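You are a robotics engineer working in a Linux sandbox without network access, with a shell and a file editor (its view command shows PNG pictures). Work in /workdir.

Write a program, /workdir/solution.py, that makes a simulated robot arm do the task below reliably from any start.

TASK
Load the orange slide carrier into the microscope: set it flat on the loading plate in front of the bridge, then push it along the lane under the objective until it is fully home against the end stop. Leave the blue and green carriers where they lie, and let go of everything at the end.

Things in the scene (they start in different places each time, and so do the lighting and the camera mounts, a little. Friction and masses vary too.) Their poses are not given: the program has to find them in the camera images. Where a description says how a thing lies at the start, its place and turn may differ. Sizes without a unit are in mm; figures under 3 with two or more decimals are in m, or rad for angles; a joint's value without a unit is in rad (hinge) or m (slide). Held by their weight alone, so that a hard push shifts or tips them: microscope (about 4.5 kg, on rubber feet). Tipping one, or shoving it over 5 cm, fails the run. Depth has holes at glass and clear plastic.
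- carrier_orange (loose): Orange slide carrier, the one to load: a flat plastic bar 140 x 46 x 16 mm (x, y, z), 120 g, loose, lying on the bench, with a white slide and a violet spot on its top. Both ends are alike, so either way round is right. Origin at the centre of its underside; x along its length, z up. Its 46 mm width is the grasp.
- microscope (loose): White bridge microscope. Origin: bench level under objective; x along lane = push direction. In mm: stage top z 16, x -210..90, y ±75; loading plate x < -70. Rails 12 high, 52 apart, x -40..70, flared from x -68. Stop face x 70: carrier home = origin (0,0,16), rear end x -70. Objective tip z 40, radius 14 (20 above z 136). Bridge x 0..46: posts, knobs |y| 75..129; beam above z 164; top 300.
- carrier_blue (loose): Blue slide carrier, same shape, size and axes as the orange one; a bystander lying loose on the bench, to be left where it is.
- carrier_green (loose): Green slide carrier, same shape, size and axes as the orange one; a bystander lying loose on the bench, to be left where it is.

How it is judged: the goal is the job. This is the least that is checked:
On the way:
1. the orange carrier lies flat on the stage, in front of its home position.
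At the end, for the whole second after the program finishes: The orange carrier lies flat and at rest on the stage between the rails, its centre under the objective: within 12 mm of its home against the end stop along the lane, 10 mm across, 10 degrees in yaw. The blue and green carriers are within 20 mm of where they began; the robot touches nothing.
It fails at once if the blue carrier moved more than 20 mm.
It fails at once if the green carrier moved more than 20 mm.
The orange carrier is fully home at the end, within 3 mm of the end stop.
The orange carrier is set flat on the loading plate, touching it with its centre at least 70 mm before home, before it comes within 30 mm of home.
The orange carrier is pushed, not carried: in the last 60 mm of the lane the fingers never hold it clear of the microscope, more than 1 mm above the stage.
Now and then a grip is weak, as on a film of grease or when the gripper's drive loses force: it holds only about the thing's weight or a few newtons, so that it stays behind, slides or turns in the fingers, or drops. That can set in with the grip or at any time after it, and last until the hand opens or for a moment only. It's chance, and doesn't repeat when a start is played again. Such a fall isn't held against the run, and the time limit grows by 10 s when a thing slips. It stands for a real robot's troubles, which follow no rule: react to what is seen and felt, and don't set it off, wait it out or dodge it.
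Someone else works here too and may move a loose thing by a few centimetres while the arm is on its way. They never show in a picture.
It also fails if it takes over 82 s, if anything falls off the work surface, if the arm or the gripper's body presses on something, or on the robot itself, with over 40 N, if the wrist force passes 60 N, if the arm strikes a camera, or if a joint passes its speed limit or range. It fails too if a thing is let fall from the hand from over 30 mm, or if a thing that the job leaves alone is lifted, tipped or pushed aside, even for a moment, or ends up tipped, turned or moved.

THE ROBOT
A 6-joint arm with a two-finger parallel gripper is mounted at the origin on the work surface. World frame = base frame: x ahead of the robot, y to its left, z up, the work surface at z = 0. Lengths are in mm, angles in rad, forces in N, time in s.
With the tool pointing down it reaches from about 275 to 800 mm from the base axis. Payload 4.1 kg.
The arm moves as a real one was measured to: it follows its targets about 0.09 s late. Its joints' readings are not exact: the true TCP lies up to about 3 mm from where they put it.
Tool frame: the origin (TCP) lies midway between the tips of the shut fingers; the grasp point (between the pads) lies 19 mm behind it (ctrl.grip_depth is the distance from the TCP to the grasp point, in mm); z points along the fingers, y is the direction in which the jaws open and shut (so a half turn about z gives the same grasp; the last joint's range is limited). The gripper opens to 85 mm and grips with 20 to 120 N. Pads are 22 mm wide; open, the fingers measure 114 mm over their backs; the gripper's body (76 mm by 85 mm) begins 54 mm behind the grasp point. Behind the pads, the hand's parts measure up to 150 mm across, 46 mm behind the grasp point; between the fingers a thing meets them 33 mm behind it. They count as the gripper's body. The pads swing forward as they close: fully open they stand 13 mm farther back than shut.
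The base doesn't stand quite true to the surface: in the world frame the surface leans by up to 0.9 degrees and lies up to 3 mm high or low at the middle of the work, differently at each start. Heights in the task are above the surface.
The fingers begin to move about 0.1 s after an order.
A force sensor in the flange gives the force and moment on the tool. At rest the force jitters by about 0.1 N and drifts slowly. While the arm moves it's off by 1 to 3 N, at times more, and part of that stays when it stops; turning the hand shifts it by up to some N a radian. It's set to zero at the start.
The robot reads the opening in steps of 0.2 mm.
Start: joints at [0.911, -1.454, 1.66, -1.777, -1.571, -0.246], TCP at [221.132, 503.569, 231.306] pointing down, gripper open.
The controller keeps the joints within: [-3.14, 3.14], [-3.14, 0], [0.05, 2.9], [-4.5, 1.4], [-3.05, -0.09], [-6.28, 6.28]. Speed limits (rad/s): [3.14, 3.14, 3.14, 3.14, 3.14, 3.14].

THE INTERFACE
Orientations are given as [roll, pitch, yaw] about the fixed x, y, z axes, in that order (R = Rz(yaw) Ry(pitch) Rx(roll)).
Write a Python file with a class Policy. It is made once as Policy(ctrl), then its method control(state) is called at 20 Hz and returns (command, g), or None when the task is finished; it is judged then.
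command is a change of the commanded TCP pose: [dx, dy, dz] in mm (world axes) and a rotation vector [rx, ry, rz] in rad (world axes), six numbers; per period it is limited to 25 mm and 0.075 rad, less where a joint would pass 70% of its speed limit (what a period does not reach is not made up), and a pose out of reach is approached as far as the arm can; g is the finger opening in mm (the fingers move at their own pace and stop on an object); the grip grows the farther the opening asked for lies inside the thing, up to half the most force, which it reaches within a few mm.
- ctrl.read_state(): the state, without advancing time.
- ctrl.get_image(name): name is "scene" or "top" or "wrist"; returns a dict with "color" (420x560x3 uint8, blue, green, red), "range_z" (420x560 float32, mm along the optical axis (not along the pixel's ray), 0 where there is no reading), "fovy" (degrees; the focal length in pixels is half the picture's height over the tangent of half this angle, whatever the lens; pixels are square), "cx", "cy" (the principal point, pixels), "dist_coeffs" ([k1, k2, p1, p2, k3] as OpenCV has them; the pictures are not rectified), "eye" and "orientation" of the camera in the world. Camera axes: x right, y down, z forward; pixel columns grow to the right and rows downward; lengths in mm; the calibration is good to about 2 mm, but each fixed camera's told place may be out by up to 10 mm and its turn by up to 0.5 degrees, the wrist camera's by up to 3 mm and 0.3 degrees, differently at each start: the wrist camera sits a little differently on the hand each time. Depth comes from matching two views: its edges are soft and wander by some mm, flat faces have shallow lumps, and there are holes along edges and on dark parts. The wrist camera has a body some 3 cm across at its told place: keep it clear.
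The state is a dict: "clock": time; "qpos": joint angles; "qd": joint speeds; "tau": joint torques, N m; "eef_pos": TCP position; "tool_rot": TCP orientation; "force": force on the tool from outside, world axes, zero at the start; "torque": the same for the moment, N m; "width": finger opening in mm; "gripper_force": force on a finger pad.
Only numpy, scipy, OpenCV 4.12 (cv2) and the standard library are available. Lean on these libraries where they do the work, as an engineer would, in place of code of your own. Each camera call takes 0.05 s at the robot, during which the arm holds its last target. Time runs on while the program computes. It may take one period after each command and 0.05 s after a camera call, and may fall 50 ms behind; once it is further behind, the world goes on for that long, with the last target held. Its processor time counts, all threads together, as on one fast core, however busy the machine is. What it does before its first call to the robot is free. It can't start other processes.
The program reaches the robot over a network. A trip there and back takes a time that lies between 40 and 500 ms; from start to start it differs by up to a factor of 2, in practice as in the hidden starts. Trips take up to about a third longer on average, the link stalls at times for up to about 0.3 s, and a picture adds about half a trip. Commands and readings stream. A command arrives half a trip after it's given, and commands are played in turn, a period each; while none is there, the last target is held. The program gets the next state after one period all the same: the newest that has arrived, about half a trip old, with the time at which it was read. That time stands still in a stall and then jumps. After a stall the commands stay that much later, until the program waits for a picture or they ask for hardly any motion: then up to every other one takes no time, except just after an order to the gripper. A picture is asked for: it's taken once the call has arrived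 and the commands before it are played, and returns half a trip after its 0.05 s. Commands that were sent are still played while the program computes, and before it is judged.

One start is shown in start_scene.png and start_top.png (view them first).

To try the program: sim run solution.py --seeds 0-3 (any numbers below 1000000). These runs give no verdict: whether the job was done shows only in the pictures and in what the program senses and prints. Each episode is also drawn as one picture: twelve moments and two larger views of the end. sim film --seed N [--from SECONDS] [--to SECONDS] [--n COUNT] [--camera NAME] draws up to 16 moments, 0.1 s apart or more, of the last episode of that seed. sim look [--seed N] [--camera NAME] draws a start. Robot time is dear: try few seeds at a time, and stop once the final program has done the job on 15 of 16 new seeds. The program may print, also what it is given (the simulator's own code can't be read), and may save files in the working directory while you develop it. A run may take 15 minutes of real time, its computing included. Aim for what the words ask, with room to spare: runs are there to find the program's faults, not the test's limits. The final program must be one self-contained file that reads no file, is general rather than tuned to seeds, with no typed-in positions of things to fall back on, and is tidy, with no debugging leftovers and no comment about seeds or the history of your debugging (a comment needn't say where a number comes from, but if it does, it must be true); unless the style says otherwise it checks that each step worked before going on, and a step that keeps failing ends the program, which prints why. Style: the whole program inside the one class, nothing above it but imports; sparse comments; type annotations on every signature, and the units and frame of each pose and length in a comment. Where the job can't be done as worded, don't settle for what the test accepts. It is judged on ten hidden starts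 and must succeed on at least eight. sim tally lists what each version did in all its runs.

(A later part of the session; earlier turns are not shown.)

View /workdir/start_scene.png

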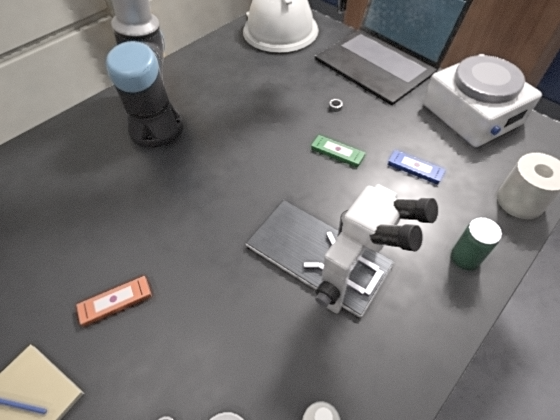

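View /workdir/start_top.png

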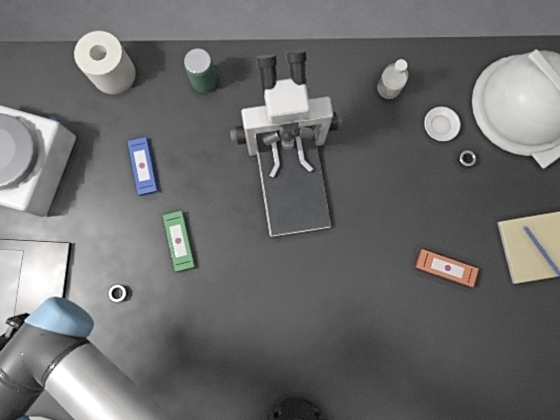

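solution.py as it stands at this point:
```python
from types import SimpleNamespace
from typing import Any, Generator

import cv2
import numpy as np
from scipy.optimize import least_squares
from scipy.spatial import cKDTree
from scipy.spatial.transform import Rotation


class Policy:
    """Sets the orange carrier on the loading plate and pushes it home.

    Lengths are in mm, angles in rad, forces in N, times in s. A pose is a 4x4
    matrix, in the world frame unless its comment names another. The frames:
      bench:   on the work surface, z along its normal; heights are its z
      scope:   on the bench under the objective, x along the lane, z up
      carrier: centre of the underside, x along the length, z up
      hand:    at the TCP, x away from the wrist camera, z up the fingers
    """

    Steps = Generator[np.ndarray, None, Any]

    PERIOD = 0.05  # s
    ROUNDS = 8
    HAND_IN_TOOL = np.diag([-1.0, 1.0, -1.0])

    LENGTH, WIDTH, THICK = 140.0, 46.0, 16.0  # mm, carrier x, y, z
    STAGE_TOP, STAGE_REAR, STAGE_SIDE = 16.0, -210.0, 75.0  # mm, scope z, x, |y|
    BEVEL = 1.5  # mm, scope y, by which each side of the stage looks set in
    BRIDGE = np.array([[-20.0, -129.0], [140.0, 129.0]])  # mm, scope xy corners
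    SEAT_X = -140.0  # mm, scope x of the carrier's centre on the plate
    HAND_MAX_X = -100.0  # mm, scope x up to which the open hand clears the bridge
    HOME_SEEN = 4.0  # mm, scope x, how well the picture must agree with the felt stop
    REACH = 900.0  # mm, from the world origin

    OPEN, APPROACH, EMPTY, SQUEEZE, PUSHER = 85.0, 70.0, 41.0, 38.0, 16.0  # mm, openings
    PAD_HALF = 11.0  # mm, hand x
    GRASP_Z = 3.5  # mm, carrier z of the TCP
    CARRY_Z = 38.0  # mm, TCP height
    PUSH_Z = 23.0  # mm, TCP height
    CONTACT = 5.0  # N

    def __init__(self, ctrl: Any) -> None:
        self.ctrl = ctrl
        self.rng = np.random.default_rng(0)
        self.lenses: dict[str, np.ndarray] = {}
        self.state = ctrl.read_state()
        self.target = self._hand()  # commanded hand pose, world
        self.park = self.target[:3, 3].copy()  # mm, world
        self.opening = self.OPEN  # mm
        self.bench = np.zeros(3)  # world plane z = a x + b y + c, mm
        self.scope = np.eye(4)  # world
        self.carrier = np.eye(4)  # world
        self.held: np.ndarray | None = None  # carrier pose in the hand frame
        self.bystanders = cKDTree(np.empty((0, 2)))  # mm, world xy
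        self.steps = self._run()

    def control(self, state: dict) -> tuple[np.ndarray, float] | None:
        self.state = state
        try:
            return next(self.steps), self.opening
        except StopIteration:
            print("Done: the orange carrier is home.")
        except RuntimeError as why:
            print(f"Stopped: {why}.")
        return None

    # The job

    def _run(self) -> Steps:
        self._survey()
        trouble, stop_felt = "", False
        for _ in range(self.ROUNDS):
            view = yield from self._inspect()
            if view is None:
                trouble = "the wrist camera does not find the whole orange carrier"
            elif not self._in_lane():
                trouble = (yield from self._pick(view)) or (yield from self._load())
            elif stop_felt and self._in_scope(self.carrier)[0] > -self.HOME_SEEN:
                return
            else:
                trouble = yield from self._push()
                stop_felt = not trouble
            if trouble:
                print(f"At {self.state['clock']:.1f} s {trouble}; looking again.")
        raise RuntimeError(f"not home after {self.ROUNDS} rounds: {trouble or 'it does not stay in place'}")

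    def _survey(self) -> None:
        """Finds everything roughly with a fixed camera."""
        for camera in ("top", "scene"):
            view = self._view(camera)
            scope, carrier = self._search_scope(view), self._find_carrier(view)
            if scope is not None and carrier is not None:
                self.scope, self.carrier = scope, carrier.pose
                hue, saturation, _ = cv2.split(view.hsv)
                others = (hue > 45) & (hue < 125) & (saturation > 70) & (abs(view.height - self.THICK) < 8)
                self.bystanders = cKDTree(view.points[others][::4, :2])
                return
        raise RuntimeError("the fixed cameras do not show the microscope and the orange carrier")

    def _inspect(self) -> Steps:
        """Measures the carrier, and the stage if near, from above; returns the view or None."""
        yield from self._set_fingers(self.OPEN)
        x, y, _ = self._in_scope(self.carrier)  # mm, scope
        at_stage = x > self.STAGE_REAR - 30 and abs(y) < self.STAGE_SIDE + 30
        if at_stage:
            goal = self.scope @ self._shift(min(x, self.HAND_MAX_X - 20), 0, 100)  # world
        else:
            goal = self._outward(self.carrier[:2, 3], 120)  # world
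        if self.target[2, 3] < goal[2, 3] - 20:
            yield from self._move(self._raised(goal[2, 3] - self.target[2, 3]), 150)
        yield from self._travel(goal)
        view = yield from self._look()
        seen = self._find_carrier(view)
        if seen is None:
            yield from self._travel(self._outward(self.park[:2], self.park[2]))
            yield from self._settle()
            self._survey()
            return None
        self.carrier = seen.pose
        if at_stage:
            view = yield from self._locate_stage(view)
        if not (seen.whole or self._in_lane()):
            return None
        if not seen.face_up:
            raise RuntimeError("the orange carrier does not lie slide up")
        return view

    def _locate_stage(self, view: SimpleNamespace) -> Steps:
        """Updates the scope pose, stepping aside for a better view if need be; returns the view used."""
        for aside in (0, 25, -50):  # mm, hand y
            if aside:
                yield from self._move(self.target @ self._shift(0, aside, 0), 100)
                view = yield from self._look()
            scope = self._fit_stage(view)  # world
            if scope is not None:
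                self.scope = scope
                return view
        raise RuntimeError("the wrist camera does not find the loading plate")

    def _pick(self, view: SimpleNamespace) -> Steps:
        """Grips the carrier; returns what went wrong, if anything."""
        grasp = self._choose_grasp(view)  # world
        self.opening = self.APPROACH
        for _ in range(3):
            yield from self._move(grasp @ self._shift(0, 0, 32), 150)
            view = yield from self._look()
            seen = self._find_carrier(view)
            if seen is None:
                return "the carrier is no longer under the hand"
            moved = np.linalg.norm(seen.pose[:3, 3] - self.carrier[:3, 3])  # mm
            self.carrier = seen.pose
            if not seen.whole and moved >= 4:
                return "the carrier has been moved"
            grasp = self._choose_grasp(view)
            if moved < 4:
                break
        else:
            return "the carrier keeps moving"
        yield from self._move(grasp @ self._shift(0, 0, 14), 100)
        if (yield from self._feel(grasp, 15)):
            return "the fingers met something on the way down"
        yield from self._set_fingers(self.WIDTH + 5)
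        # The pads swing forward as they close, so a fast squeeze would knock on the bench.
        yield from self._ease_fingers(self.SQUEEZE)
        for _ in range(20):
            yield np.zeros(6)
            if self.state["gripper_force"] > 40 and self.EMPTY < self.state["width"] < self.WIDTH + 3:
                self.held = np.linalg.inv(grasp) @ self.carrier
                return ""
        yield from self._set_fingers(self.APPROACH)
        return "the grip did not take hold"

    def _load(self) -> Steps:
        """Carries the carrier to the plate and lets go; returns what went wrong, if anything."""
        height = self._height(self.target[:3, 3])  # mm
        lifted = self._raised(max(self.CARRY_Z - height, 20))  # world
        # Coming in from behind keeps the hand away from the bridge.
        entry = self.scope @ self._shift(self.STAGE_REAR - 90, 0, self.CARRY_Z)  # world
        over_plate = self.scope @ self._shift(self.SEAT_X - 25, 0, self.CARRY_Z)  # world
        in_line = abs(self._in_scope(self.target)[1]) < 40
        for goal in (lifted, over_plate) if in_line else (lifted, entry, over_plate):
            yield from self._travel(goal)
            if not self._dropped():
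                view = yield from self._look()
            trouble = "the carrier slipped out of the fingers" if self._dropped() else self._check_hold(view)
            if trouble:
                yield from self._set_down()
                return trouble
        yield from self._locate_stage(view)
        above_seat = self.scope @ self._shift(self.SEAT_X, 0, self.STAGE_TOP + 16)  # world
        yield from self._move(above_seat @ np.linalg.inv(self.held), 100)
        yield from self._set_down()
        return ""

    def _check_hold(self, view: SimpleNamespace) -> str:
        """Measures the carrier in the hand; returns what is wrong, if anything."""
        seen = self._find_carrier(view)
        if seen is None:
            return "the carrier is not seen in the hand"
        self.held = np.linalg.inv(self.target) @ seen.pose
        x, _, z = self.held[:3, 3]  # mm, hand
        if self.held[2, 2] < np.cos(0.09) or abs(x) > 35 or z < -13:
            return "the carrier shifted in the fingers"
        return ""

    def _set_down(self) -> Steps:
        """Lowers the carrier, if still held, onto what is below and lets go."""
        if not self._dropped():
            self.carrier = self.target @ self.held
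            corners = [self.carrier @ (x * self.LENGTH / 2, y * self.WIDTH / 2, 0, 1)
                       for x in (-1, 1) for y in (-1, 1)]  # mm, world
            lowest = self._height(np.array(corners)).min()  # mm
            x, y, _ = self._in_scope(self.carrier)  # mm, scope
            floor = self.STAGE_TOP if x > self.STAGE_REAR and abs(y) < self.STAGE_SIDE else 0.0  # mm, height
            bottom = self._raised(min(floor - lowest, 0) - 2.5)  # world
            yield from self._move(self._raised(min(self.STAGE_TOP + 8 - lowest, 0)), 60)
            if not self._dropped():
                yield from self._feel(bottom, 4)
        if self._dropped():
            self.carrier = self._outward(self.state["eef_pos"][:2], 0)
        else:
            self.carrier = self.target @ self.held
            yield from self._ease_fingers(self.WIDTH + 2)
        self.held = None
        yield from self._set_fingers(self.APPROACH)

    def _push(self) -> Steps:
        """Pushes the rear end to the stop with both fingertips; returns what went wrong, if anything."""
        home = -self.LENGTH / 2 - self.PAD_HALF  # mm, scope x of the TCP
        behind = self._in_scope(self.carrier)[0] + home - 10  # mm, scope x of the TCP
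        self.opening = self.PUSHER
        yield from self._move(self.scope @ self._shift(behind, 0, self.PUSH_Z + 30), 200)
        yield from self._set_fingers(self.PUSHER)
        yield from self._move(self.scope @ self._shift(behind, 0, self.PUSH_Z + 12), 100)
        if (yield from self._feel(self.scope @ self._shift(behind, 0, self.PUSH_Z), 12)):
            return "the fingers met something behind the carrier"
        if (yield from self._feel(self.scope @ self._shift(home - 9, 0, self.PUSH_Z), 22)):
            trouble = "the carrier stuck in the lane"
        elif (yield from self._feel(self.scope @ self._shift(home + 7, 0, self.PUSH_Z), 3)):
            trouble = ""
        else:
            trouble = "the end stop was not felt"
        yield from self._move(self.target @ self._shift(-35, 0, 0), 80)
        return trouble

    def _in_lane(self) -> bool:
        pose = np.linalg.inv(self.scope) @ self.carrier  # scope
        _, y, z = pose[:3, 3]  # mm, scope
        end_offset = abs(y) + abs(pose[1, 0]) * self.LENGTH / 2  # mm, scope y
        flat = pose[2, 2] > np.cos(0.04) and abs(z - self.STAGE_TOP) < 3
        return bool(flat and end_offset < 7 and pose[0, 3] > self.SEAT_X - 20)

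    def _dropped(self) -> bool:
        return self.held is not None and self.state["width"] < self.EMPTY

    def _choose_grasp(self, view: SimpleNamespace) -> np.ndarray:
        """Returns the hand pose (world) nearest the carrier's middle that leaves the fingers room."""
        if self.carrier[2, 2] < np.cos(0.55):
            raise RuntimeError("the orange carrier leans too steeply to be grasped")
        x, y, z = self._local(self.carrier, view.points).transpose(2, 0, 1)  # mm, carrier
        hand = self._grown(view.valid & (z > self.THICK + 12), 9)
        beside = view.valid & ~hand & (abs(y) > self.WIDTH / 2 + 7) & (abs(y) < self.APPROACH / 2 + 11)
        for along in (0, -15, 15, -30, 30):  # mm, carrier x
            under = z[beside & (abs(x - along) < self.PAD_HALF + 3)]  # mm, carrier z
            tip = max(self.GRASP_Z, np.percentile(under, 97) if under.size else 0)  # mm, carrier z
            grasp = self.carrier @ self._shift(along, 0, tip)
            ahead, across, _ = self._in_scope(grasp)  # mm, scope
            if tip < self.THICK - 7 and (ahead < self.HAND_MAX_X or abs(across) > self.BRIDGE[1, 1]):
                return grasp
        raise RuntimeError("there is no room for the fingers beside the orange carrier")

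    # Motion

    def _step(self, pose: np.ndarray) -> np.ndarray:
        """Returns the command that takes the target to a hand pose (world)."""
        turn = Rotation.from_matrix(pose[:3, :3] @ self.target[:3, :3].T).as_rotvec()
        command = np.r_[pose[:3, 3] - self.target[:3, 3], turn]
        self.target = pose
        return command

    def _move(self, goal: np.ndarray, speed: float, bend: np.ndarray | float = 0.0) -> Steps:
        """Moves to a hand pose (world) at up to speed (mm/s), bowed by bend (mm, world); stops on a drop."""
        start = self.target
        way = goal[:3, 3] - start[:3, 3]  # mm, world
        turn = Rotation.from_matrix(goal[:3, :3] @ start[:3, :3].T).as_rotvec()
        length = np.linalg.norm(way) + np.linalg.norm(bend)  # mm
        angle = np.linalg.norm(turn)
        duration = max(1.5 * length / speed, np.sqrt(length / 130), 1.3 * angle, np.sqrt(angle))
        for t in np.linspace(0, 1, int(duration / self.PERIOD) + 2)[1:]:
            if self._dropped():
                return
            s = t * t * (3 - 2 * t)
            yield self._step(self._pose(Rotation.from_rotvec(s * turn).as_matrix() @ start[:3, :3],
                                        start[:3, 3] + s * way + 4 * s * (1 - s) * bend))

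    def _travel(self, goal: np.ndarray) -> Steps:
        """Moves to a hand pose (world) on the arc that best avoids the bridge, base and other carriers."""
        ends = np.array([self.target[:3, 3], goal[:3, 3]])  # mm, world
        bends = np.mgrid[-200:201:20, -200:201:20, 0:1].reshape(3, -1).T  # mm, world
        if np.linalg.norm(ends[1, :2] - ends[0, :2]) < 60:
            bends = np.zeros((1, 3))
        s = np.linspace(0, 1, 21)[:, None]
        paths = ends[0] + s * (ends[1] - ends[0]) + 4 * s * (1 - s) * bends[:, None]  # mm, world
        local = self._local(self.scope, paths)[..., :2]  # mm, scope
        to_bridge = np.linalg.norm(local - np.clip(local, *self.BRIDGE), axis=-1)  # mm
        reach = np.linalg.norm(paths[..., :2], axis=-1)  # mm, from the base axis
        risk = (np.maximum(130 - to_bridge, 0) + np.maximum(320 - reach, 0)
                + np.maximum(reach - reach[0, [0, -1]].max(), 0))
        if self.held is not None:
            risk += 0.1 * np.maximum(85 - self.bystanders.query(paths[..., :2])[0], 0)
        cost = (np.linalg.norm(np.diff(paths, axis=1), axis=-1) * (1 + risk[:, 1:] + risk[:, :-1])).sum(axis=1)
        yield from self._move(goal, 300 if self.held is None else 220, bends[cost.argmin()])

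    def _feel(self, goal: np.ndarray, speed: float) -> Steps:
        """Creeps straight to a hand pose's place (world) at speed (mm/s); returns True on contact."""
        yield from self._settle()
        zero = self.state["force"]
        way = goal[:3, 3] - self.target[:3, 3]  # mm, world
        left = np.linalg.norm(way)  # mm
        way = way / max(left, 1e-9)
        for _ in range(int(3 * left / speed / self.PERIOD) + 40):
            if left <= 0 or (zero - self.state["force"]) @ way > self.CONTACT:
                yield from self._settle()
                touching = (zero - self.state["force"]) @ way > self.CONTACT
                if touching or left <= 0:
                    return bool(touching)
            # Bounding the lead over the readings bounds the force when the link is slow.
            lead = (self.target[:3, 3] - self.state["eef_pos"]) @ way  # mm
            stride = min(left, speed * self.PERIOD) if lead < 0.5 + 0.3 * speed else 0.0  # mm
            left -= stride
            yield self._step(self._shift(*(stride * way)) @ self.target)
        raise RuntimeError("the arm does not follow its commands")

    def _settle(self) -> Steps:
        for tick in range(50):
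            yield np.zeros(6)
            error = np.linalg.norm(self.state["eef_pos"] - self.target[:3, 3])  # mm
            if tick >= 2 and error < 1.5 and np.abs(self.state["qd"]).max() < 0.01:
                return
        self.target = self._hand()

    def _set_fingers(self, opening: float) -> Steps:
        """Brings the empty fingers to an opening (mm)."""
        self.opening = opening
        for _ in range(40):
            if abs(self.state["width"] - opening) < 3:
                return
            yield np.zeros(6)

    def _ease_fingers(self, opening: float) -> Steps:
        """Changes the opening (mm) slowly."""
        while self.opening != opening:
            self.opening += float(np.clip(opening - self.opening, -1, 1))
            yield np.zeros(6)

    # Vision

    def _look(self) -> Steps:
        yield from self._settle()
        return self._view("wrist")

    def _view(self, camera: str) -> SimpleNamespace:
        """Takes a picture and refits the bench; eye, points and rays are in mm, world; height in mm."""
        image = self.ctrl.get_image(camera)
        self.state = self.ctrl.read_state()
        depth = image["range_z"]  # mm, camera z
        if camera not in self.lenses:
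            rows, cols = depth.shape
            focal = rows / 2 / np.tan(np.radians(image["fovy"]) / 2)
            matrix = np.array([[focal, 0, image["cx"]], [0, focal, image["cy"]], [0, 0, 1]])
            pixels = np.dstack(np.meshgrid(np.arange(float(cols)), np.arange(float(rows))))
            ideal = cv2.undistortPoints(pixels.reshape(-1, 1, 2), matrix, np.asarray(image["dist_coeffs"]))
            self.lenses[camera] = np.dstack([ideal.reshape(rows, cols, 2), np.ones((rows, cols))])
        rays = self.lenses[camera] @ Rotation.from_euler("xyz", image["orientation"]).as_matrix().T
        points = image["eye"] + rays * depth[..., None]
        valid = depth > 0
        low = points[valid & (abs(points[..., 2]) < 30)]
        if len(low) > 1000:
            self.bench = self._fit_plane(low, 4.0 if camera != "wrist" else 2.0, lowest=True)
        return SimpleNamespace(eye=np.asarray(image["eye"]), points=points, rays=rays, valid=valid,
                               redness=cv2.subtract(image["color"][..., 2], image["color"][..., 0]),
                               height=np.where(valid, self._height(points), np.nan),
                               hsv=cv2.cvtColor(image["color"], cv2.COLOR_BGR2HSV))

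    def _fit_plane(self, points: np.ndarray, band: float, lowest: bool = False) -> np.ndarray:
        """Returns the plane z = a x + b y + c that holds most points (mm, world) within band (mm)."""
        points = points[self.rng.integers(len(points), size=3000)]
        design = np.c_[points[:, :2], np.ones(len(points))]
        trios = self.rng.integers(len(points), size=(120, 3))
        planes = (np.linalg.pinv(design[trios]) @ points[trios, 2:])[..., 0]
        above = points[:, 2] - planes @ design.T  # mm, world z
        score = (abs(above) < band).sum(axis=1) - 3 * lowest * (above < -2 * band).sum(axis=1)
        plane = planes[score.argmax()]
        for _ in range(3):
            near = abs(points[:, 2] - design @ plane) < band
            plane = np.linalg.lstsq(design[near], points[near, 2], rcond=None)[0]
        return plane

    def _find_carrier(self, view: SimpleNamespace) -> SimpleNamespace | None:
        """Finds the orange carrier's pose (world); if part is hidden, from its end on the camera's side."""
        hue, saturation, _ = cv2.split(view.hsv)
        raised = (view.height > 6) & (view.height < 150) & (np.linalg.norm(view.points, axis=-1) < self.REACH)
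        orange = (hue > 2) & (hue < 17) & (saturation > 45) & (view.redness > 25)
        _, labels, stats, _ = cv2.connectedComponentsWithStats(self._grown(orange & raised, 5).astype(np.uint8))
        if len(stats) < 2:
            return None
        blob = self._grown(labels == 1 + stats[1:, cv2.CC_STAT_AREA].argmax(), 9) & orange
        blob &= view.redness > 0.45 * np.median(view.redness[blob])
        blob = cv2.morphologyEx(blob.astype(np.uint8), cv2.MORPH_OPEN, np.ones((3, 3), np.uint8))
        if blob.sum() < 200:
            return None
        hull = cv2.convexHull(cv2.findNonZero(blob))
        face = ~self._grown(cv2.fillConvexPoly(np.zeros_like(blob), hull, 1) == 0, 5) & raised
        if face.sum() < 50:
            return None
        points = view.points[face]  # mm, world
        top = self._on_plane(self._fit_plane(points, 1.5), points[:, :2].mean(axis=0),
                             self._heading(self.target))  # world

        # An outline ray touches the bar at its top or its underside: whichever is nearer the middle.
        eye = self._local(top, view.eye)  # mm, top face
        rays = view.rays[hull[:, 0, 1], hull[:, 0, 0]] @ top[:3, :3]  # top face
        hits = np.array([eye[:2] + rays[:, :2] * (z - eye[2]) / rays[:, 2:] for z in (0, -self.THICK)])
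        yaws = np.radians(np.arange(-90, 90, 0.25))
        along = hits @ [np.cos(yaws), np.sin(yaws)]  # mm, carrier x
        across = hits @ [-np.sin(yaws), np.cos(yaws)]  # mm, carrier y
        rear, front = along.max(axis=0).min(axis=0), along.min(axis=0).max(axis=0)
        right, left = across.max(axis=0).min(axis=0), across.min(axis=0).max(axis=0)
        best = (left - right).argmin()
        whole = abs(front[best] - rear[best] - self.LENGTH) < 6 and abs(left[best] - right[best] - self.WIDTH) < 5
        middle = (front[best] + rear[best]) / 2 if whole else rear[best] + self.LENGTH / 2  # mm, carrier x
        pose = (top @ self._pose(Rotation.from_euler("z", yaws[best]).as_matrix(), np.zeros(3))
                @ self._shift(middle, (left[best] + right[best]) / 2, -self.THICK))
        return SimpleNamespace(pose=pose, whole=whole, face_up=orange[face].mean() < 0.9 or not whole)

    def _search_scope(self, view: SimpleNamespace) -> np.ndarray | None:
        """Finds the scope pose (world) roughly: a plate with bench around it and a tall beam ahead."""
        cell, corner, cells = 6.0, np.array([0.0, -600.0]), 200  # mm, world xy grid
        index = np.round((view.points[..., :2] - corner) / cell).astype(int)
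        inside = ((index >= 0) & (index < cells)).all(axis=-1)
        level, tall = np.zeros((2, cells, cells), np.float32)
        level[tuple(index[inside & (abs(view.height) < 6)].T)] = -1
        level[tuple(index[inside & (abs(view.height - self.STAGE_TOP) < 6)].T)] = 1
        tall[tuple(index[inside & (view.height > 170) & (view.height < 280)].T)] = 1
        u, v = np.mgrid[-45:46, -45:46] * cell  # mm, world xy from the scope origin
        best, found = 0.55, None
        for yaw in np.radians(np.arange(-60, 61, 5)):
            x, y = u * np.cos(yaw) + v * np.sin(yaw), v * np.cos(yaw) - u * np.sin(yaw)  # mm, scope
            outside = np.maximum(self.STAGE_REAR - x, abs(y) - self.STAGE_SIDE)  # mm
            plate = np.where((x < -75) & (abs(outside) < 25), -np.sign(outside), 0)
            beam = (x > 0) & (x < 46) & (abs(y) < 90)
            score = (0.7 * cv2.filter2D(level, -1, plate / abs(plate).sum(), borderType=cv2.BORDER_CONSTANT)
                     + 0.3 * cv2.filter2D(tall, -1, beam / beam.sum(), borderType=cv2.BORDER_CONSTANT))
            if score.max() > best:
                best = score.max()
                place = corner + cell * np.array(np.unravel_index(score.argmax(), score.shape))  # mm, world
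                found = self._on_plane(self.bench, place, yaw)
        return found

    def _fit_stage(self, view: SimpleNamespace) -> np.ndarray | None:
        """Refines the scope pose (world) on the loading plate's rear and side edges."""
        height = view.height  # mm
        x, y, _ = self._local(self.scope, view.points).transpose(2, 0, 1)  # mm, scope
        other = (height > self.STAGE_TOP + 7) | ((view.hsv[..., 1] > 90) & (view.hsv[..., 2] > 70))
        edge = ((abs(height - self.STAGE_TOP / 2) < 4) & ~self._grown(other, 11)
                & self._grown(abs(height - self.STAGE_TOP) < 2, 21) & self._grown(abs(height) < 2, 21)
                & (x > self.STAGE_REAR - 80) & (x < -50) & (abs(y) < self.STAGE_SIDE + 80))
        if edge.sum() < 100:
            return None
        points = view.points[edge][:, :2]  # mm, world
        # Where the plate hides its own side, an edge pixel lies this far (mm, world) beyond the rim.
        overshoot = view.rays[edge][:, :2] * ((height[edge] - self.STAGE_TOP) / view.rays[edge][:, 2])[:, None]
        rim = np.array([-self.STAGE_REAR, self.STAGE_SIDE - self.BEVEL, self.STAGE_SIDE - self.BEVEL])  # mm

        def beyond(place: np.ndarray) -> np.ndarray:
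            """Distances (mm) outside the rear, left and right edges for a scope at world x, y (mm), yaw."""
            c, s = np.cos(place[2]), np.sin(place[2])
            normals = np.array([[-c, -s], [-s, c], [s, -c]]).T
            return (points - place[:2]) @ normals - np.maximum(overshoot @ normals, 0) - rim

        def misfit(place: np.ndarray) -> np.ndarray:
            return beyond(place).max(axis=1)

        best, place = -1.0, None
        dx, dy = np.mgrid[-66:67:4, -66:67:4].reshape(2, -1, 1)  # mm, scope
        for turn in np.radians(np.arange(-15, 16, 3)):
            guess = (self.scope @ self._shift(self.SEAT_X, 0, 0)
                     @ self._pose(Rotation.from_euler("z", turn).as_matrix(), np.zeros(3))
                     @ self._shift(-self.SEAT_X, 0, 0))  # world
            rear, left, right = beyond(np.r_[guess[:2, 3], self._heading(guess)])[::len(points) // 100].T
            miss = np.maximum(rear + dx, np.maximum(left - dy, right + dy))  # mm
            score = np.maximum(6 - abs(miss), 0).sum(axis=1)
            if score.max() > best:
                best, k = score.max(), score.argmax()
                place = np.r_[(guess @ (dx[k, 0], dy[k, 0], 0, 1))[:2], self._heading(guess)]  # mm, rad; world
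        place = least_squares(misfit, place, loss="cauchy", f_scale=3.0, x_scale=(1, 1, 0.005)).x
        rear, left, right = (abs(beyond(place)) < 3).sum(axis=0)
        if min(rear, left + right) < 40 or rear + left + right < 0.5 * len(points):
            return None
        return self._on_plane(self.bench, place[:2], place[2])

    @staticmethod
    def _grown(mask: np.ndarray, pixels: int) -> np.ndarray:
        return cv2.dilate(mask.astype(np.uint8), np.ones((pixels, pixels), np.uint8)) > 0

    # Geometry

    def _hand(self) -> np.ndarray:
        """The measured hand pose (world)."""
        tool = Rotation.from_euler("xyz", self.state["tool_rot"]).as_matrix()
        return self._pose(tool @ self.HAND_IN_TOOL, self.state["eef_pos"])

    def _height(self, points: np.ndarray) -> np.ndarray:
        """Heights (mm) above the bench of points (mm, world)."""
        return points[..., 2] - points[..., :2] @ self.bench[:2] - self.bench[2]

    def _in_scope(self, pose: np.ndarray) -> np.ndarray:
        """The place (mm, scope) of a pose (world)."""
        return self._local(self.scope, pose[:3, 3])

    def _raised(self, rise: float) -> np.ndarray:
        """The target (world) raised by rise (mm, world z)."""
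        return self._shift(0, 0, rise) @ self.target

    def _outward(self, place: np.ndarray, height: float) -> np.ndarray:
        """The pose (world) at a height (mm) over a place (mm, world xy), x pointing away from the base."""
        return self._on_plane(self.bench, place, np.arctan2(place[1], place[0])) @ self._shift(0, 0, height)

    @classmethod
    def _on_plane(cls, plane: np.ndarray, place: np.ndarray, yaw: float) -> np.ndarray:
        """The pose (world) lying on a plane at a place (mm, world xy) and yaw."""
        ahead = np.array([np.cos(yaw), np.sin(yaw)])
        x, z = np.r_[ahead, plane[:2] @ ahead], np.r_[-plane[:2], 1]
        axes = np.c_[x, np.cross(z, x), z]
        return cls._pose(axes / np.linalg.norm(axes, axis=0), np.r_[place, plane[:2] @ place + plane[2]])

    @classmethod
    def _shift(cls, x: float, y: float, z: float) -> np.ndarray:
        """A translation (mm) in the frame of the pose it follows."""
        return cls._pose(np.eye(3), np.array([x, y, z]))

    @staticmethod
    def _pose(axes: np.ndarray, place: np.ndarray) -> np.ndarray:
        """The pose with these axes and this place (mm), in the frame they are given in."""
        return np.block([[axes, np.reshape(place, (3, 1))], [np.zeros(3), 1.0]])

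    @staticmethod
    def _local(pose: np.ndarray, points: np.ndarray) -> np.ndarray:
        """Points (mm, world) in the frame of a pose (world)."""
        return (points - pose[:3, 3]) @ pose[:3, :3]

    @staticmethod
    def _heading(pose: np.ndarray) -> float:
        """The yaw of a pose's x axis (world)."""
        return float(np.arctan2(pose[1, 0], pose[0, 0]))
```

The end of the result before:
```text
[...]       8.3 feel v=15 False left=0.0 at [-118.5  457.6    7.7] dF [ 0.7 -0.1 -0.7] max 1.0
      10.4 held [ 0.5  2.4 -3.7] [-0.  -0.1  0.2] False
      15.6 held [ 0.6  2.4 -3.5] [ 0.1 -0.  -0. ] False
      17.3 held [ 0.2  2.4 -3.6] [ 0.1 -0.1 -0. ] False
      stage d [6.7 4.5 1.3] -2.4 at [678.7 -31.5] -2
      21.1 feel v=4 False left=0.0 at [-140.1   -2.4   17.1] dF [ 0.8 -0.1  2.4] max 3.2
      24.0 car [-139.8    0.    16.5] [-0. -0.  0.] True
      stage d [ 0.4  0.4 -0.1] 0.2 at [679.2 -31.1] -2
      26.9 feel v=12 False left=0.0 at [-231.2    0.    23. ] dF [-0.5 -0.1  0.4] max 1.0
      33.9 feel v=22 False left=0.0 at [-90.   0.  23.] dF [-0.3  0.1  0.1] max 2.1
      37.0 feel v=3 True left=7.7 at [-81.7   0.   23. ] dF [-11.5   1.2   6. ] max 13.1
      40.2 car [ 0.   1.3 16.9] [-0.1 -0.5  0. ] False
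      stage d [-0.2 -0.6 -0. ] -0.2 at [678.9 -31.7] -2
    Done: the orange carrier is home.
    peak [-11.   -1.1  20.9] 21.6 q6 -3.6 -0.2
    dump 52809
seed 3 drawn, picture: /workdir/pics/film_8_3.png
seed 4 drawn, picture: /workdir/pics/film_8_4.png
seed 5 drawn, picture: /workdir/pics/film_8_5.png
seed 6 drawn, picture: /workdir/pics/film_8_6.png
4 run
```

```bash
cd /workdir; cat > lg.py <<'E'
import pickle,sys,numpy as np
np.set_printoptions(precision=2,suppress=True,linewidth=200)
for st,T,g in pickle.load(open(f'd/r{sys.argv[1]}.pkl','rb'))[1]:
    if float(sys.argv[2])<st['clock']<float(sys.argv[3]): print(round(st['clock'],2),T[:3,3],st['eef_pos']-T[:3,3],st['force'].round(1),g,round(st['width'],1),round(st['gripper_force'],1))
E
python3 lg.py 52809 18.6 22.2; python3 lg.py 15101 8.1 9.1;  python3 lg.py 15132 36 37
```

View /workdir/pics/film_8_6.png

```text
18.62 [538.77 -28.06  30.79] [-0.09  0.02  0.96] [-5.1 -2.4  0.1] 38.0 45.4 18.0
18.67 [538.77 -28.06  30.59] [-0.09  0.03  0.95] [-5.1 -2.6 -0.2] 38.0 45.4 18.0
18.72 [538.77 -28.06  30.39] [-0.07  0.02  0.98] [-4.6 -2.9 -0.2] 38.0 45.4 18.0
18.77 [538.77 -28.06  30.19] [-0.08  0.04  0.96] [-4.9 -2.9 -0.5] 38.0 45.4 18.0
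18.82 [538.77 -28.06  29.99] [-0.09  0.04  0.96] [-4.8 -2.8 -0.1] 38.0 45.4 18.0
18.87 [538.77 -28.06  29.79] [-0.07  0.05  0.95] [-5.2 -2.9 -0.6] 38.0 45.4 18.0
18.92 [538.77 -28.06  29.59] [-0.09  0.04  0.95] [-5.1 -3.  -0.2] 38.0 45.4 18.0
18.98 [538.77 -28.06  29.39] [-0.08  0.03  0.93] [-5.  -2.8 -0.2] 38.0 45.4 18.0
19.02 [538.77 -28.06  29.19] [-0.09  0.03  0.95] [-5.  -3.1 -0.5] 38.0 45.4 18.0
19.07 [538.77 -28.06  28.99] [-0.09  0.02  0.93] [-4.8 -2.7 -0.4] 38.0 45.4 18.0
19.12 [538.77 -28.06  28.79] [-0.08  0.04  0.96] [-4.4 -2.8 -0.2] 38.0 45.4 18.0
19.17 [538.77 -28.06  28.59] [-0.09  0.03  0.96] [-4.6 -2.8 -0.4] 38.0 45.4 18.0
19.22 [538.77 -28.06  28.39] [-0.09  0.02  0.95] [-4.5 -2.3 -0.7] 38.0 45.4 18.0
19.27 [538.77 -28.06  28.19] [-0.08  0.03  0.91] [-4.5 -2.7 -0.6] 38.0 45.4 18.0
19.32 [538.77 -28.06  27.99] [-0.09  0.02  0.96] [-4.4 -2.4 -0.4] 38.0 45.4 18.0
19.38 [538.77 -28.06  27.79] [-0.08  0.04  0.93] [-4.4 -2.5 -0.3] 38.0 45.4 18.0
19.43 [538.77 -28.06  27.59] [-0.08  0.03  0.93] [-4.3 -2.8 -0.3] 38.0 45.4 18.0
19.46 [538.77 -28.06  27.39] [-0.08  0.04  0.99] [-4.2 -2.7 -0.4] 38.0 45.4 18.0
19.52 [538.77 -28.06  27.19] [-0.08  0.02  0.97] [-4.7 -2.6 -0.4] 38.0 45.4 18.0
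19.56 [538.77 -28.06  26.99] [-0.08  0.04  0.99] [-4.2 -2.9 -0.4] 38.0 45.4 18.0
19.62 [538.77 -28.06  26.79] [-0.09  0.03  0.95] [-4.2 -3.  -0.5] 38.0 45.4 18.0
19.67 [538.77 -28.06  26.59] [-0.09  0.03  0.95] [-4.4 -3.  -0.2] 38.0 45.4 18.0
19.71 [538.77 -28.06  26.39] [-0.1   0.02  0.99] [-4.4 -3.  -0.3] 38.0 45.4 18.0
19.77 [538.77 -28.06  26.19] [-0.09  0.04  0.96] [-4.6 -3.4 -0.2] 38.0 45.4 18.0
19.82 [538.77 -28.06  25.99] [-0.08  0.04  0.97] [-4.5 -2.9 -0.1] 38.0 45.4 18.0
19.87 [538.77 -28.06  25.79] [-0.08  0.04  0.96] [-4.  -2.7 -0. ] 38.0 45.4 18.0
19.92 [538.77 -28.06  25.59] [-0.09  0.04  0.96] [-4.4 -2.8  0. ] 38.0 45.4 18.0
19.97 [538.77 -28.06  25.39] [-0.08  0.02  0.96] [-4.4 -2.7  0.1] 38.0 45.4 18.0
20.01 [538.77 -28.06  25.19] [-0.07  0.04  1.01] [-4.6 -2.8  0.1] 38.0 45.4 18.0
20.07 [538.77 -28.06  24.99] [-0.1   0.03  0.92] [-4.6 -2.4 -0.2] 38.0 45.4 18.0
20.12 [538.77 -28.06  24.79] [-0.1   0.02  0.92] [-4.6 -2.4 -0.2] 38.0 45.4 18.0
20.15 [538.77 -28.06  24.59] [-0.1   0.02  1.01] [-4.5 -2.   0.1] 38.0 45.4 18.0
20.15 [538.77 -28.06  24.39] [-0.1   0.02  1.21] [-4.5 -2.   0.1] 38.0 45.4 18.0
20.15 [538.77 -28.06  24.19] [-0.1   0.02  1.41] [-4.5 -2.   0.1] 38.0 45.4 18.0
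20.15 [538.77 -28.06  23.99] [-0.1   0.02  1.61] [-4.5 -2.   0.1] 38.0 45.4 18.0
20.37 [538.77 -28.06  23.79] [-0.1   0.04  1.12] [-4.8 -2.5 -0.1] 38.0 45.4 18.0
20.43 [538.77 -28.06  23.59] [-0.09  0.04  1.31] [-4.9 -2.5  0.1] 38.0 45.4 18.0
20.48 [538.77 -28.06  23.39] [-0.09  0.02  1.45] [-4.7 -2.4  0. ] 38.0 45.4 18.0
20.52 [538.77 -28.06  23.19] [-0.07  0.03  1.56] [-5.2 -2.5  0.4] 38.0 45.4 18.0
20.57 [538.77 -28.06  22.99] [-0.03  0.02  1.63] [-5.3 -2.6  2.9] 38.0 45.4 17.8
20.62 [538.77 -28.06  22.79] [ 0.05 -0.    1.7 ] [-5.1 -2.9  2.9] 38.0 45.4 17.9
20.67 [538.77 -28.06  22.59] [0.09 0.01 1.77] [-5.  -2.8  3.1] 38.0 45.4 18.1
20.73 [538.77 -28.06  22.39] [0.08 0.   1.73] [-4.9 -2.6  2.8] 38.0 45.4 18.0
20.77 [538.77 -28.06  22.19] [ 0.11 -0.    1.79] [-4.6 -2.5  2.8] 38.0 45.6 18.0
20.81 [538.77 -28.06  21.99] [ 0.11 -0.01  1.82] [-4.8 -2.5  2.8] 38.0 45.6 18.0
20.88 [538.77 -28.06  21.79] [ 0.11 -0.01  1.75] [-4.9 -2.8  2.8] 38.0 45.6 18.0
20.92 [538.77 -28.06  21.69] [ 0.12 -0.    1.69] [-4.9 -2.5  3. ] 38.0 45.6 18.0
20.97 [538.77 -28.06  21.69] [ 0.11 -0.    1.49] [-5.2 -2.3  2.7] 38.0 45.6 18.0
21.02 [538.77 -28.06  21.69] [ 0.12 -0.01  1.28] [-5.  -2.7  2.5] 38.0 45.6 18.0
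21.07 [538.77 -28.06  21.69] [ 0.12 -0.    1.09] [-4.6 -2.8  2.3] 38.0 45.6 18.0
21.12 [538.77 -28.06  21.69] [ 0.1  -0.01  0.88] [-4.8 -3.2  2.5] 39.0 45.6 18.0
21.18 [538.77 -28.06  21.69] [0.11 0.01 0.65] [-4.8 -2.9  2.1] 40.0 45.6 18.0
21.23 [538.77 -28.06  21.69] [ 0.1  -0.    0.46] [-4.6 -2.8  2.2] 41.0 45.6 18.0
21.27 [538.77 -28.06  21.69] [0.12 0.   0.26] [-4.5 -2.9  2.2] 42.0 45.6 18.0
21.32 [538.77 -28.06  21.69] [0.11 0.   0.17] [-4.4 -3.   2.4] 43.0 45.6 18.0
21.38 [538.77 -28.06  21.69] [0.11 0.   0.15] [-4.5 -2.9  2.6] 44.0 45.6 18.0
21.42 [538.77 -28.06  21.69] [0.1  0.   0.13] [-4.6 -2.9  2.3] 45.0 45.6 18.0
21.47 [538.77 -28.06  21.69] [0.1  0.02 0.13] [-4.6 -3.1  2.4] 46.0 45.6 18.0
21.52 [538.77 -28.06  21.69] [0.1  0.   0.14] [-4.7 -2.9  2.2] 47.0 45.6 18.0
21.57 [538.77 -28.06  21.69] [0.11 0.   0.14] [-4.7 -2.9  2.5] 48.0 45.6 18.0
21.62 [538.77 -28.06  21.69] [ 0.1  -0.    0.14] [-11.   -1.1  20.9] 70.0 44.9 43.9
21.67 [538.77 -28.06  21.69] [ 0.24 -0.03  0.36] [-5.6 -2.5  6.5] 70.0 44.4 60.1
21.71 [538.77 -28.06  21.69] [ 0.24 -0.04  0.38] [-4.  -3.1  0.7] 70.0 44.7 48.5
21.76 [538.77 -28.06  21.69] [ 0.18 -0.04  0.25] [-4.6 -3.3  0.4] 70.0 45.6 20.2
21.82 [538.77 -28.06  21.69] [-0.02  0.01  0.02] [-4.8 -3.   0.2] 70.0 46.8 0.0
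21.87 [538.77 -28.06  21.69] [-0.01  0.01  0.01] [-4.5 -3.1  0.5] 70.0 47.6 0.0
21.92 [538.77 -28.06  21.69] [-0.01  0.01  0.01] [-4.5 -2.9  0.4] 70.0 49.5 0.0
21.97 [538.77 -28.06  21.69] [-0.01  0.02 -0.01] [-4.9 -3.   0.4] 70.0 56.3 0.0
22.02 [538.77 -28.06  21.69] [-0.02  0.    0.  ] [-4.9 -2.9  0.3] 70.0 64.8 0.0
22.07 [538.77 -28.06  21.69] [-0.02  0.01  0.  ] [-4.8 -2.6  0.4] 85.0 69.5 0.0
22.12 [538.77 -28.06  21.69] [-0.01  0.01 -0.  ] [-4.9 -3.2  0.3] 85.0 70.0 0.0
22.17 [538.77 -28.06  21.69] [-0.01  0.   -0.  ] [-4.8 -2.8  0.4] 85.0 70.0 0.0
8.11 [421.17 200.37   5.49] [0.01 0.   0.01] [ 5.1  3.5 -0.4] 49.0 51.0 0.0
8.15 [421.17 200.37   5.49] [0.01 0.   0.01] [ 5.   3.5 -0.5] 48.0 51.0 0.0
8.21 [421.17 200.37   5.49] [ 0. -0.  0.] [ 5.2  3.5 -0.7] 47.0 51.0 0.0
8.26 [421.17 200.37   5.49] [0.   0.01 0.  ] [ 5.3  3.7 -0.7] 46.0 51.0 0.0
8.31 [421.17 200.37   5.49] [0.01 0.01 0.01] [ 5.3  3.3 -0.6] 45.0 50.3 0.0
8.36 [421.17 200.37   5.49] [0.01 0.01 0.02] [ 5.2  3.7 -0.2] 44.0 49.3 0.5
8.4 [421.17 200.37   5.49] [ 0.09 -0.02  0.05] [6.7 2.6 0.1] 43.0 48.6 0.1
8.45 [421.17 200.37   5.49] [ 0.08 -0.02  0.04] [6.7 2.7 0. ] 42.0 47.6 0.1
8.51 [421.17 200.37   5.49] [ 0.1  -0.03  0.06] [ 5.9  3.3 -0.4] 41.0 46.4 0.0
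8.55 [421.17 200.37   5.49] [ 0.09 -0.02  0.06] [ 1.7  2.1 13.3] 40.0 45.7 12.2
8.6 [421.17 200.37   5.49] [0.19 0.   0.19] [ 0.7  1.4 14.9] 39.0 45.1 34.8
8.65 [421.17 200.37   5.49] [0.28 0.02 0.3 ] [ 0.4  1.4 17.2] 38.0 44.5 56.9
8.7 [421.17 200.37   5.49] [0.35 0.05 0.39] [4.  2.4 7.4] 38.0 44.5 60.6
8.75 [421.17 200.37   6.29] [ 0.38  0.05 -0.39] [4.  2.6 7.5] 38.0 44.5 60.6
8.81 [421.17 200.37   8.47] [ 0.36  0.04 -2.57] [3.7 2.  7.5] 38.0 44.5 60.6
8.86 [421.17 200.37  11.74] [ 0.37  0.06 -5.84] [4.  2.1 7.4] 38.0 44.5 60.6
8.91 [421.17 200.37  15.78] [ 0.35  0.04 -9.89] [3.9 2.4 7.7] 38.0 44.5 60.6
8.96 [421.17 200.37  20.29] [  0.3    0.03 -14.31] [ 6.1  3.  -0.6] 38.0 44.4 61.0
9.01 [421.17 200.37  24.95] [ -0.08  -0.03 -18.49] [ 4.9  3.  -2.9] 38.0 44.4 61.2
9.06 [421.17 200.37  29.45] [ -0.23  -0.06 -21.27] [ 5.   3.1 -2.2] 38.0 44.4 61.2
36.01 [623.3  -22.74  21.22] [-1.1   0.08 -0.02] [-1.  -3.7 -0.2] 16.0 16.0 0.1
36.07 [623.45 -22.76  21.22] [-1.1   0.09 -0.05] [-0.9 -3.  -0.1] 16.0 16.0 0.1
36.11 [623.6  -22.77  21.22] [-1.11  0.07 -0.02] [-0.7 -3.4 -0.2] 16.0 16.0 0.1
36.16 [623.75 -22.78  21.22] [-1.1   0.08 -0.01] [-0.9 -3.  -0.3] 16.0 16.0 0.1
36.22 [623.9  -22.79  21.22] [-1.08  0.08 -0.02] [-0.8 -3.3 -0. ] 16.0 16.0 0.1
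36.27 [624.05 -22.8   21.22] [-1.13  0.09 -0.05] [-2.9 -2.7  1.4] 16.0 16.0 1.2
36.31 [624.2  -22.81  21.22] [-1.25  0.11 -0.05] [-4.  -2.5  2.6] 16.0 16.0 1.9
36.35 [624.35 -22.83  21.22] [-1.37  0.14 -0.07] [-5.9 -2.8  3.2] 16.0 16.0 2.7
36.42 [624.35 -22.83  21.22] [-1.31  0.12 -0.07] [-8.4 -2.4  5. ] 16.0 16.0 3.9
36.46 [624.35 -22.83  21.22] [-1.26  0.13 -0.08] [-9.8 -2.4  5.8] 16.0 16.0 4.7
36.52 [624.35 -22.83  21.22] [-1.23  0.15 -0.1 ] [-12.   -2.3   7.7] 16.0 16.0 5.8
36.57 [624.35 -22.83  21.22] [-1.16  0.13 -0.09] [-13.8  -2.1   8.4] 16.0 16.0 6.7
36.6 [624.35 -22.83  21.22] [-1.15  0.13 -0.12] [-15.1  -2.3   9.4] 16.0 16.0 7.3
36.67 [624.35 -22.83  21.22] [-1.09  0.12 -0.13] [-17.3  -1.9  10.8] 16.0 16.0 8.5
36.72 [623.84 -22.79  21.22] [-0.55  0.1  -0.11] [-18.6  -1.9  11.5] 16.0 16.0 9.0
36.76 [622.42 -22.68  21.22] [ 0.86 -0.01 -0.12] [-18.6  -1.9  11.6] 16.0 16.0 9.1
36.82 [620.23 -22.51  21.22] [ 3.05 -0.2  -0.11] [-18.4  -2.2  11.5] 16.0 16.0 9.1
36.87 [617.43 -22.29  21.21] [ 5.85 -0.39 -0.12] [-18.5  -1.8  11.7] 16.0 16.0 9.1
36.92 [614.18 -22.04  21.2 ] [ 9.11 -0.65 -0.11] [-18.3  -2.1  11.4] 16.0 16.0 9.1
36.97 [610.62 -21.76  21.2 ] [12.6  -0.97 -0.06] [-15.2  -2.2   9.4] 16.0 16.0 7.5
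```

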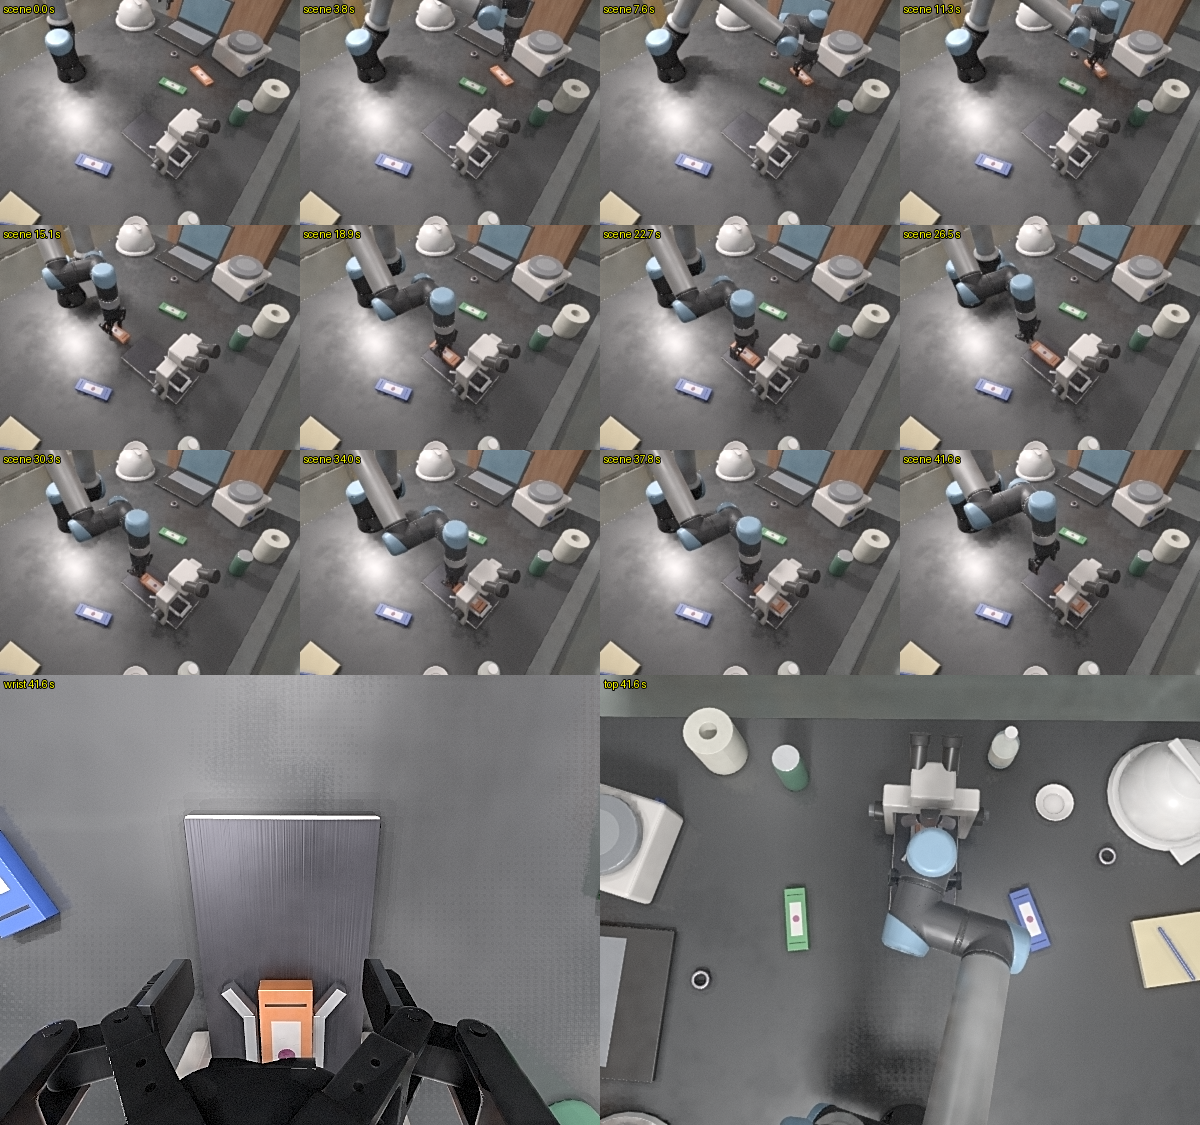

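```bash
cd /workdir; python3 - <<'E'
s=open('solution.py').read()
s=s.replace("            yield from self._ease_fingers(self.WIDTH + 2)\n","")
s=s.replace('''        yield from self._ease_fingers(self.SQUEEZE)
''','''        while self.opening > self.SQUEEZE:
            self.opening -= 1
            yield np.zeros(6)
''')
a=s.index("    def _ease_fingers(");b=s.index("    # Vision")
s=s[:a]+s[b:]
a=s.index("    def _settle(");b=s.index("    def _set_fingers")
s=s[:a]+'''    def _settle(self) -> Steps:
        """Waits until the arm rests at its target; failing that, takes where it rests as the target."""
        still = 0
        for _ in range(60):
            before = self.state
            yield np.zeros(6)
            if self.state["clock"] > before["clock"]:
                crept = np.linalg.norm(self.state["eef_pos"] - before["eef_pos"])  # mm
                still = still + 1 if crept < 0.1 and np.abs(self.state["qd"]).max() < 0.02 else 0
            if still >= 3 and np.linalg.norm(self.state["eef_pos"] - self.target[:3, 3]) < 2:
                return
        self.target = self._hand()

'''+s[b:]
s=s.replace('"""Brings the empty fingers to an opening (mm)."""','"""Brings the fingers to an opening (mm)."""')
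open('solution.py','w').write(s)
E
cat > inj.py <<'E'

_Q=Policy
class Policy(_Q):
    PLAN=__PLAN__
    k=0;left=0
    def control(s,st):
        r=super().control(st)
        if r is None: return r
        if s.held is not None and s.k<len(s.PLAN) and not s.left:
            x,y,z=s._local(s.scope,st['eef_pos'])
            if not s._dropped() and eval(s.PLAN[s.k]): s.k+=1;s.left=5;print('INJECT',round(st['clock'],1),round(x),round(y),round(z))
        if s.left: s.left-=1;return r[0],52
        return r
E
mk(){ cat solution.py hook.py > $1; sed "s/__PLAN__/$2/" inj.py >> $1; }
mk inj1.py "['abs(y)<130 and z>25','abs(y)<30 and x>-255 and z>30']"; mk inj2.py "['z>12','abs(y)<30 and x>-175 and z>30']"
sim run inj1.py --seeds 7; sim run inj2.py --seeds 8
```

```text
seed 7: ran (51.44 s, 0.29 s of it while the program computed)
  peaks (forces smoothed over 0.04 s; joint_speed as a share of its limit): {'wrist_N': 21.47, 'joint_speed': 0.43}
  printed:
      0.2 car [ 386.4 -312.3   -5.3] [   1.1    1.8 -170.9] True
      5.6 car [-165.1 -338.     3.1] [-0.4 -0.1 14.1] True
      7.4 car [-165.8 -336.6    2.8] [ 0.1 -0.2 14.1] True
      9.7 feel v=15 False left=0.0 at [-165.8 -336.6    6.3] dF [-0.9  0.7  0.6] max 1.3
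      12.1 held [ 0.7  0.8 -4.2] [ 0.2 -0.1  0. ] False
    INJECT 13.6 -185 -123 38
    INJECT 14.2 -221 -29 37
    At 14.9 s the carrier slipped out of the fingers; looking again.
      17.2 car [-219.5  -63.1   16.2] [  1.7 -10.5  -8.3] True
      stage d [6.8 4.1 3.3] -0.7 at [589.1  15.5] -6
      18.7 car [-226.   -70.9   13.6] [  1.7 -10.4  -7.5] True
      21.0 feel v=15 False left=0.0 at [-226.6  -70.9   17. ] dF [-0.4 -0.4  0.5] max 1.5
      23.3 held [ 0.   0.7 -4.2] [-0.  -0.1  0.3] False
      25.0 held [ 0.1  0.6 -4.2] [ 0.  -0.1  0. ] False
      26.8 held [ 0.1  0.6 -4.2] [-0.  -0.1  0. ] False
      stage d [-0.1 -0.8 -0.5] -0.1 at [588.9  14.7] -6
      30.6 feel v=4 True left=1.7 at [-140.3   -0.9   19.4] dF [-4.7  1.1 20. ] max 20.7
      33.0 car [-140.6   -0.    16.6] [ 0.  -0.1  0.3] True
      stage d [ 0.4  1.1 -0. ] 0.4 at [589.4  15.7] -5
      36.2 feel v=12 False left=0.0 at [-231.9    0.    23. ] dF [-0.5  0.   0.1] max 1.2
      43.2 feel v=22 False left=0.0 at [-90.   0.  23.] dF [-0.6 -0.1  0.3] max 1.4
      46.4 feel v=3 True left=7.4 at [-81.4   0.   23. ] dF [-9.7  0.6  7.1] max 12.1
      50.0 car [-0.3 -0.1 16.9] [ 0.1 -0.6 -2.2] False
      stage d [-0.1 -0.2 -0. ] -0.1 at [589.3  15.5] -6
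    Done: the orange carrier is home.
    peak [-20.4   1.9  11.9] 46.6 q6 -4.3 -0.2
    dump 90376
seed 7 drawn, picture: /workdir/pics/film_9_7.png
1 run
seed 8: ran (63.97 s, 0.23 s of it while the program computed)
  peaks (forces smoothed over 0.04 s; joint_speed as a share of its limit): {'wrist_N': 21.73, 'joint_speed': 0.45}; upsets: ['carrier_orange was moved 16 mm at 3.0 s']
  printed:
      0.2 car [574.9 354.6   3.1] [ -2.2  -0.4 -94.5] True
      4.6 car [-16.1 348.8  -2.1] [-0.2 -0.4 81.2] True
      6.6 car [-18.1 348.8  -2.2] [-0.1 -0.3 81.2] True
      8.9 feel v=15 False left=0.0 at [-18.1 348.7   1.3] dF [-0.1  0.3  1. ] max 1.3
    INJECT 10.5 -18 349 16
    At 12.0 s the carrier slipped out of the fingers; looking again.
      15.2 car [-10.9 350.9  -2.2] [-0.2 -0.4 80.4] True
      17.2 car [-12.7 350.8  -2.1] [ 0.  -0.3 80.4] True
      19.4 feel v=15 False left=0.0 at [-12.7 350.8   1.4] dF [0.1 0.5 0.3] max 1.1
      21.9 held [ 0.3  0.7 -4.2] [ 0.1 -0.   0. ] False
      27.6 held [ 0.6  0.5 -3.9] [ 0.2 -0.1 -0. ] False
    INJECT 28.8 -173 0 38
    At 30.1 s the carrier slipped out of the fingers; looking again.
      32.0 car [-167.    -0.    13.5] [ 0.4 -0.3 -2. ] True
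      stage d [ 5.6  8.3 -2.2] 1.9 at [634.9  38.8] 7
      33.4 car [-172.9   -3.1   16.6] [-0.1  0.  -3.9] True
      35.6 feel v=15 False left=0.0 at [-172.9   -3.1   20.1] dF [-0.1  0.3  0.8] max 1.2
      37.9 held [ 0.1  0.5 -3.7] [ 0.1 -0.1  0. ] False
      38.9 held [ 0.2  0.6 -3.7] [ 0.1 -0.1  0. ] False
      stage d [-0.1 -0.6 -0.1] -0.1 at [634.8  38.2] 7
      43.2 feel v=4 False left=0.0 at [-140.2   -0.6   17.2] dF [0.8 0.4 3.7] max 4.1
      45.7 car [-139.9    0.2   16.6] [ 0.  -0.1  0. ] True
      stage d [ 0.1  1.2 -0. ] 0.3 at [634.7  39.4] 7
      48.9 feel v=12 False left=0.0 at [-231.    0.   23.] dF [-0.4 -0.7  0. ] max 0.9
      55.9 feel v=22 False left=0.0 at [-90.  -0.  23.] dF [-0.5  0.3 -0.4] max 1.6
      59.0 feel v=3 True left=7.8 at [-81.8   0.   23. ] dF [-9.1 -1.   6.4] max 11.1
      62.5 car [ 0.2  0.1 16.8] [ 0.2 -0.5  0. ] False
      stage d [-0.1 -0.4 -0. ] -0.1 at [634.7  39. ] 7
    Done: the orange carrier is home.
    peak [-10.9   1.7  11.8] 59.3 q6 -4.3 -0.2
    dump 42882
seed 8 drawn, picture: /workdir/pics/film_10_8.png
1 run
```

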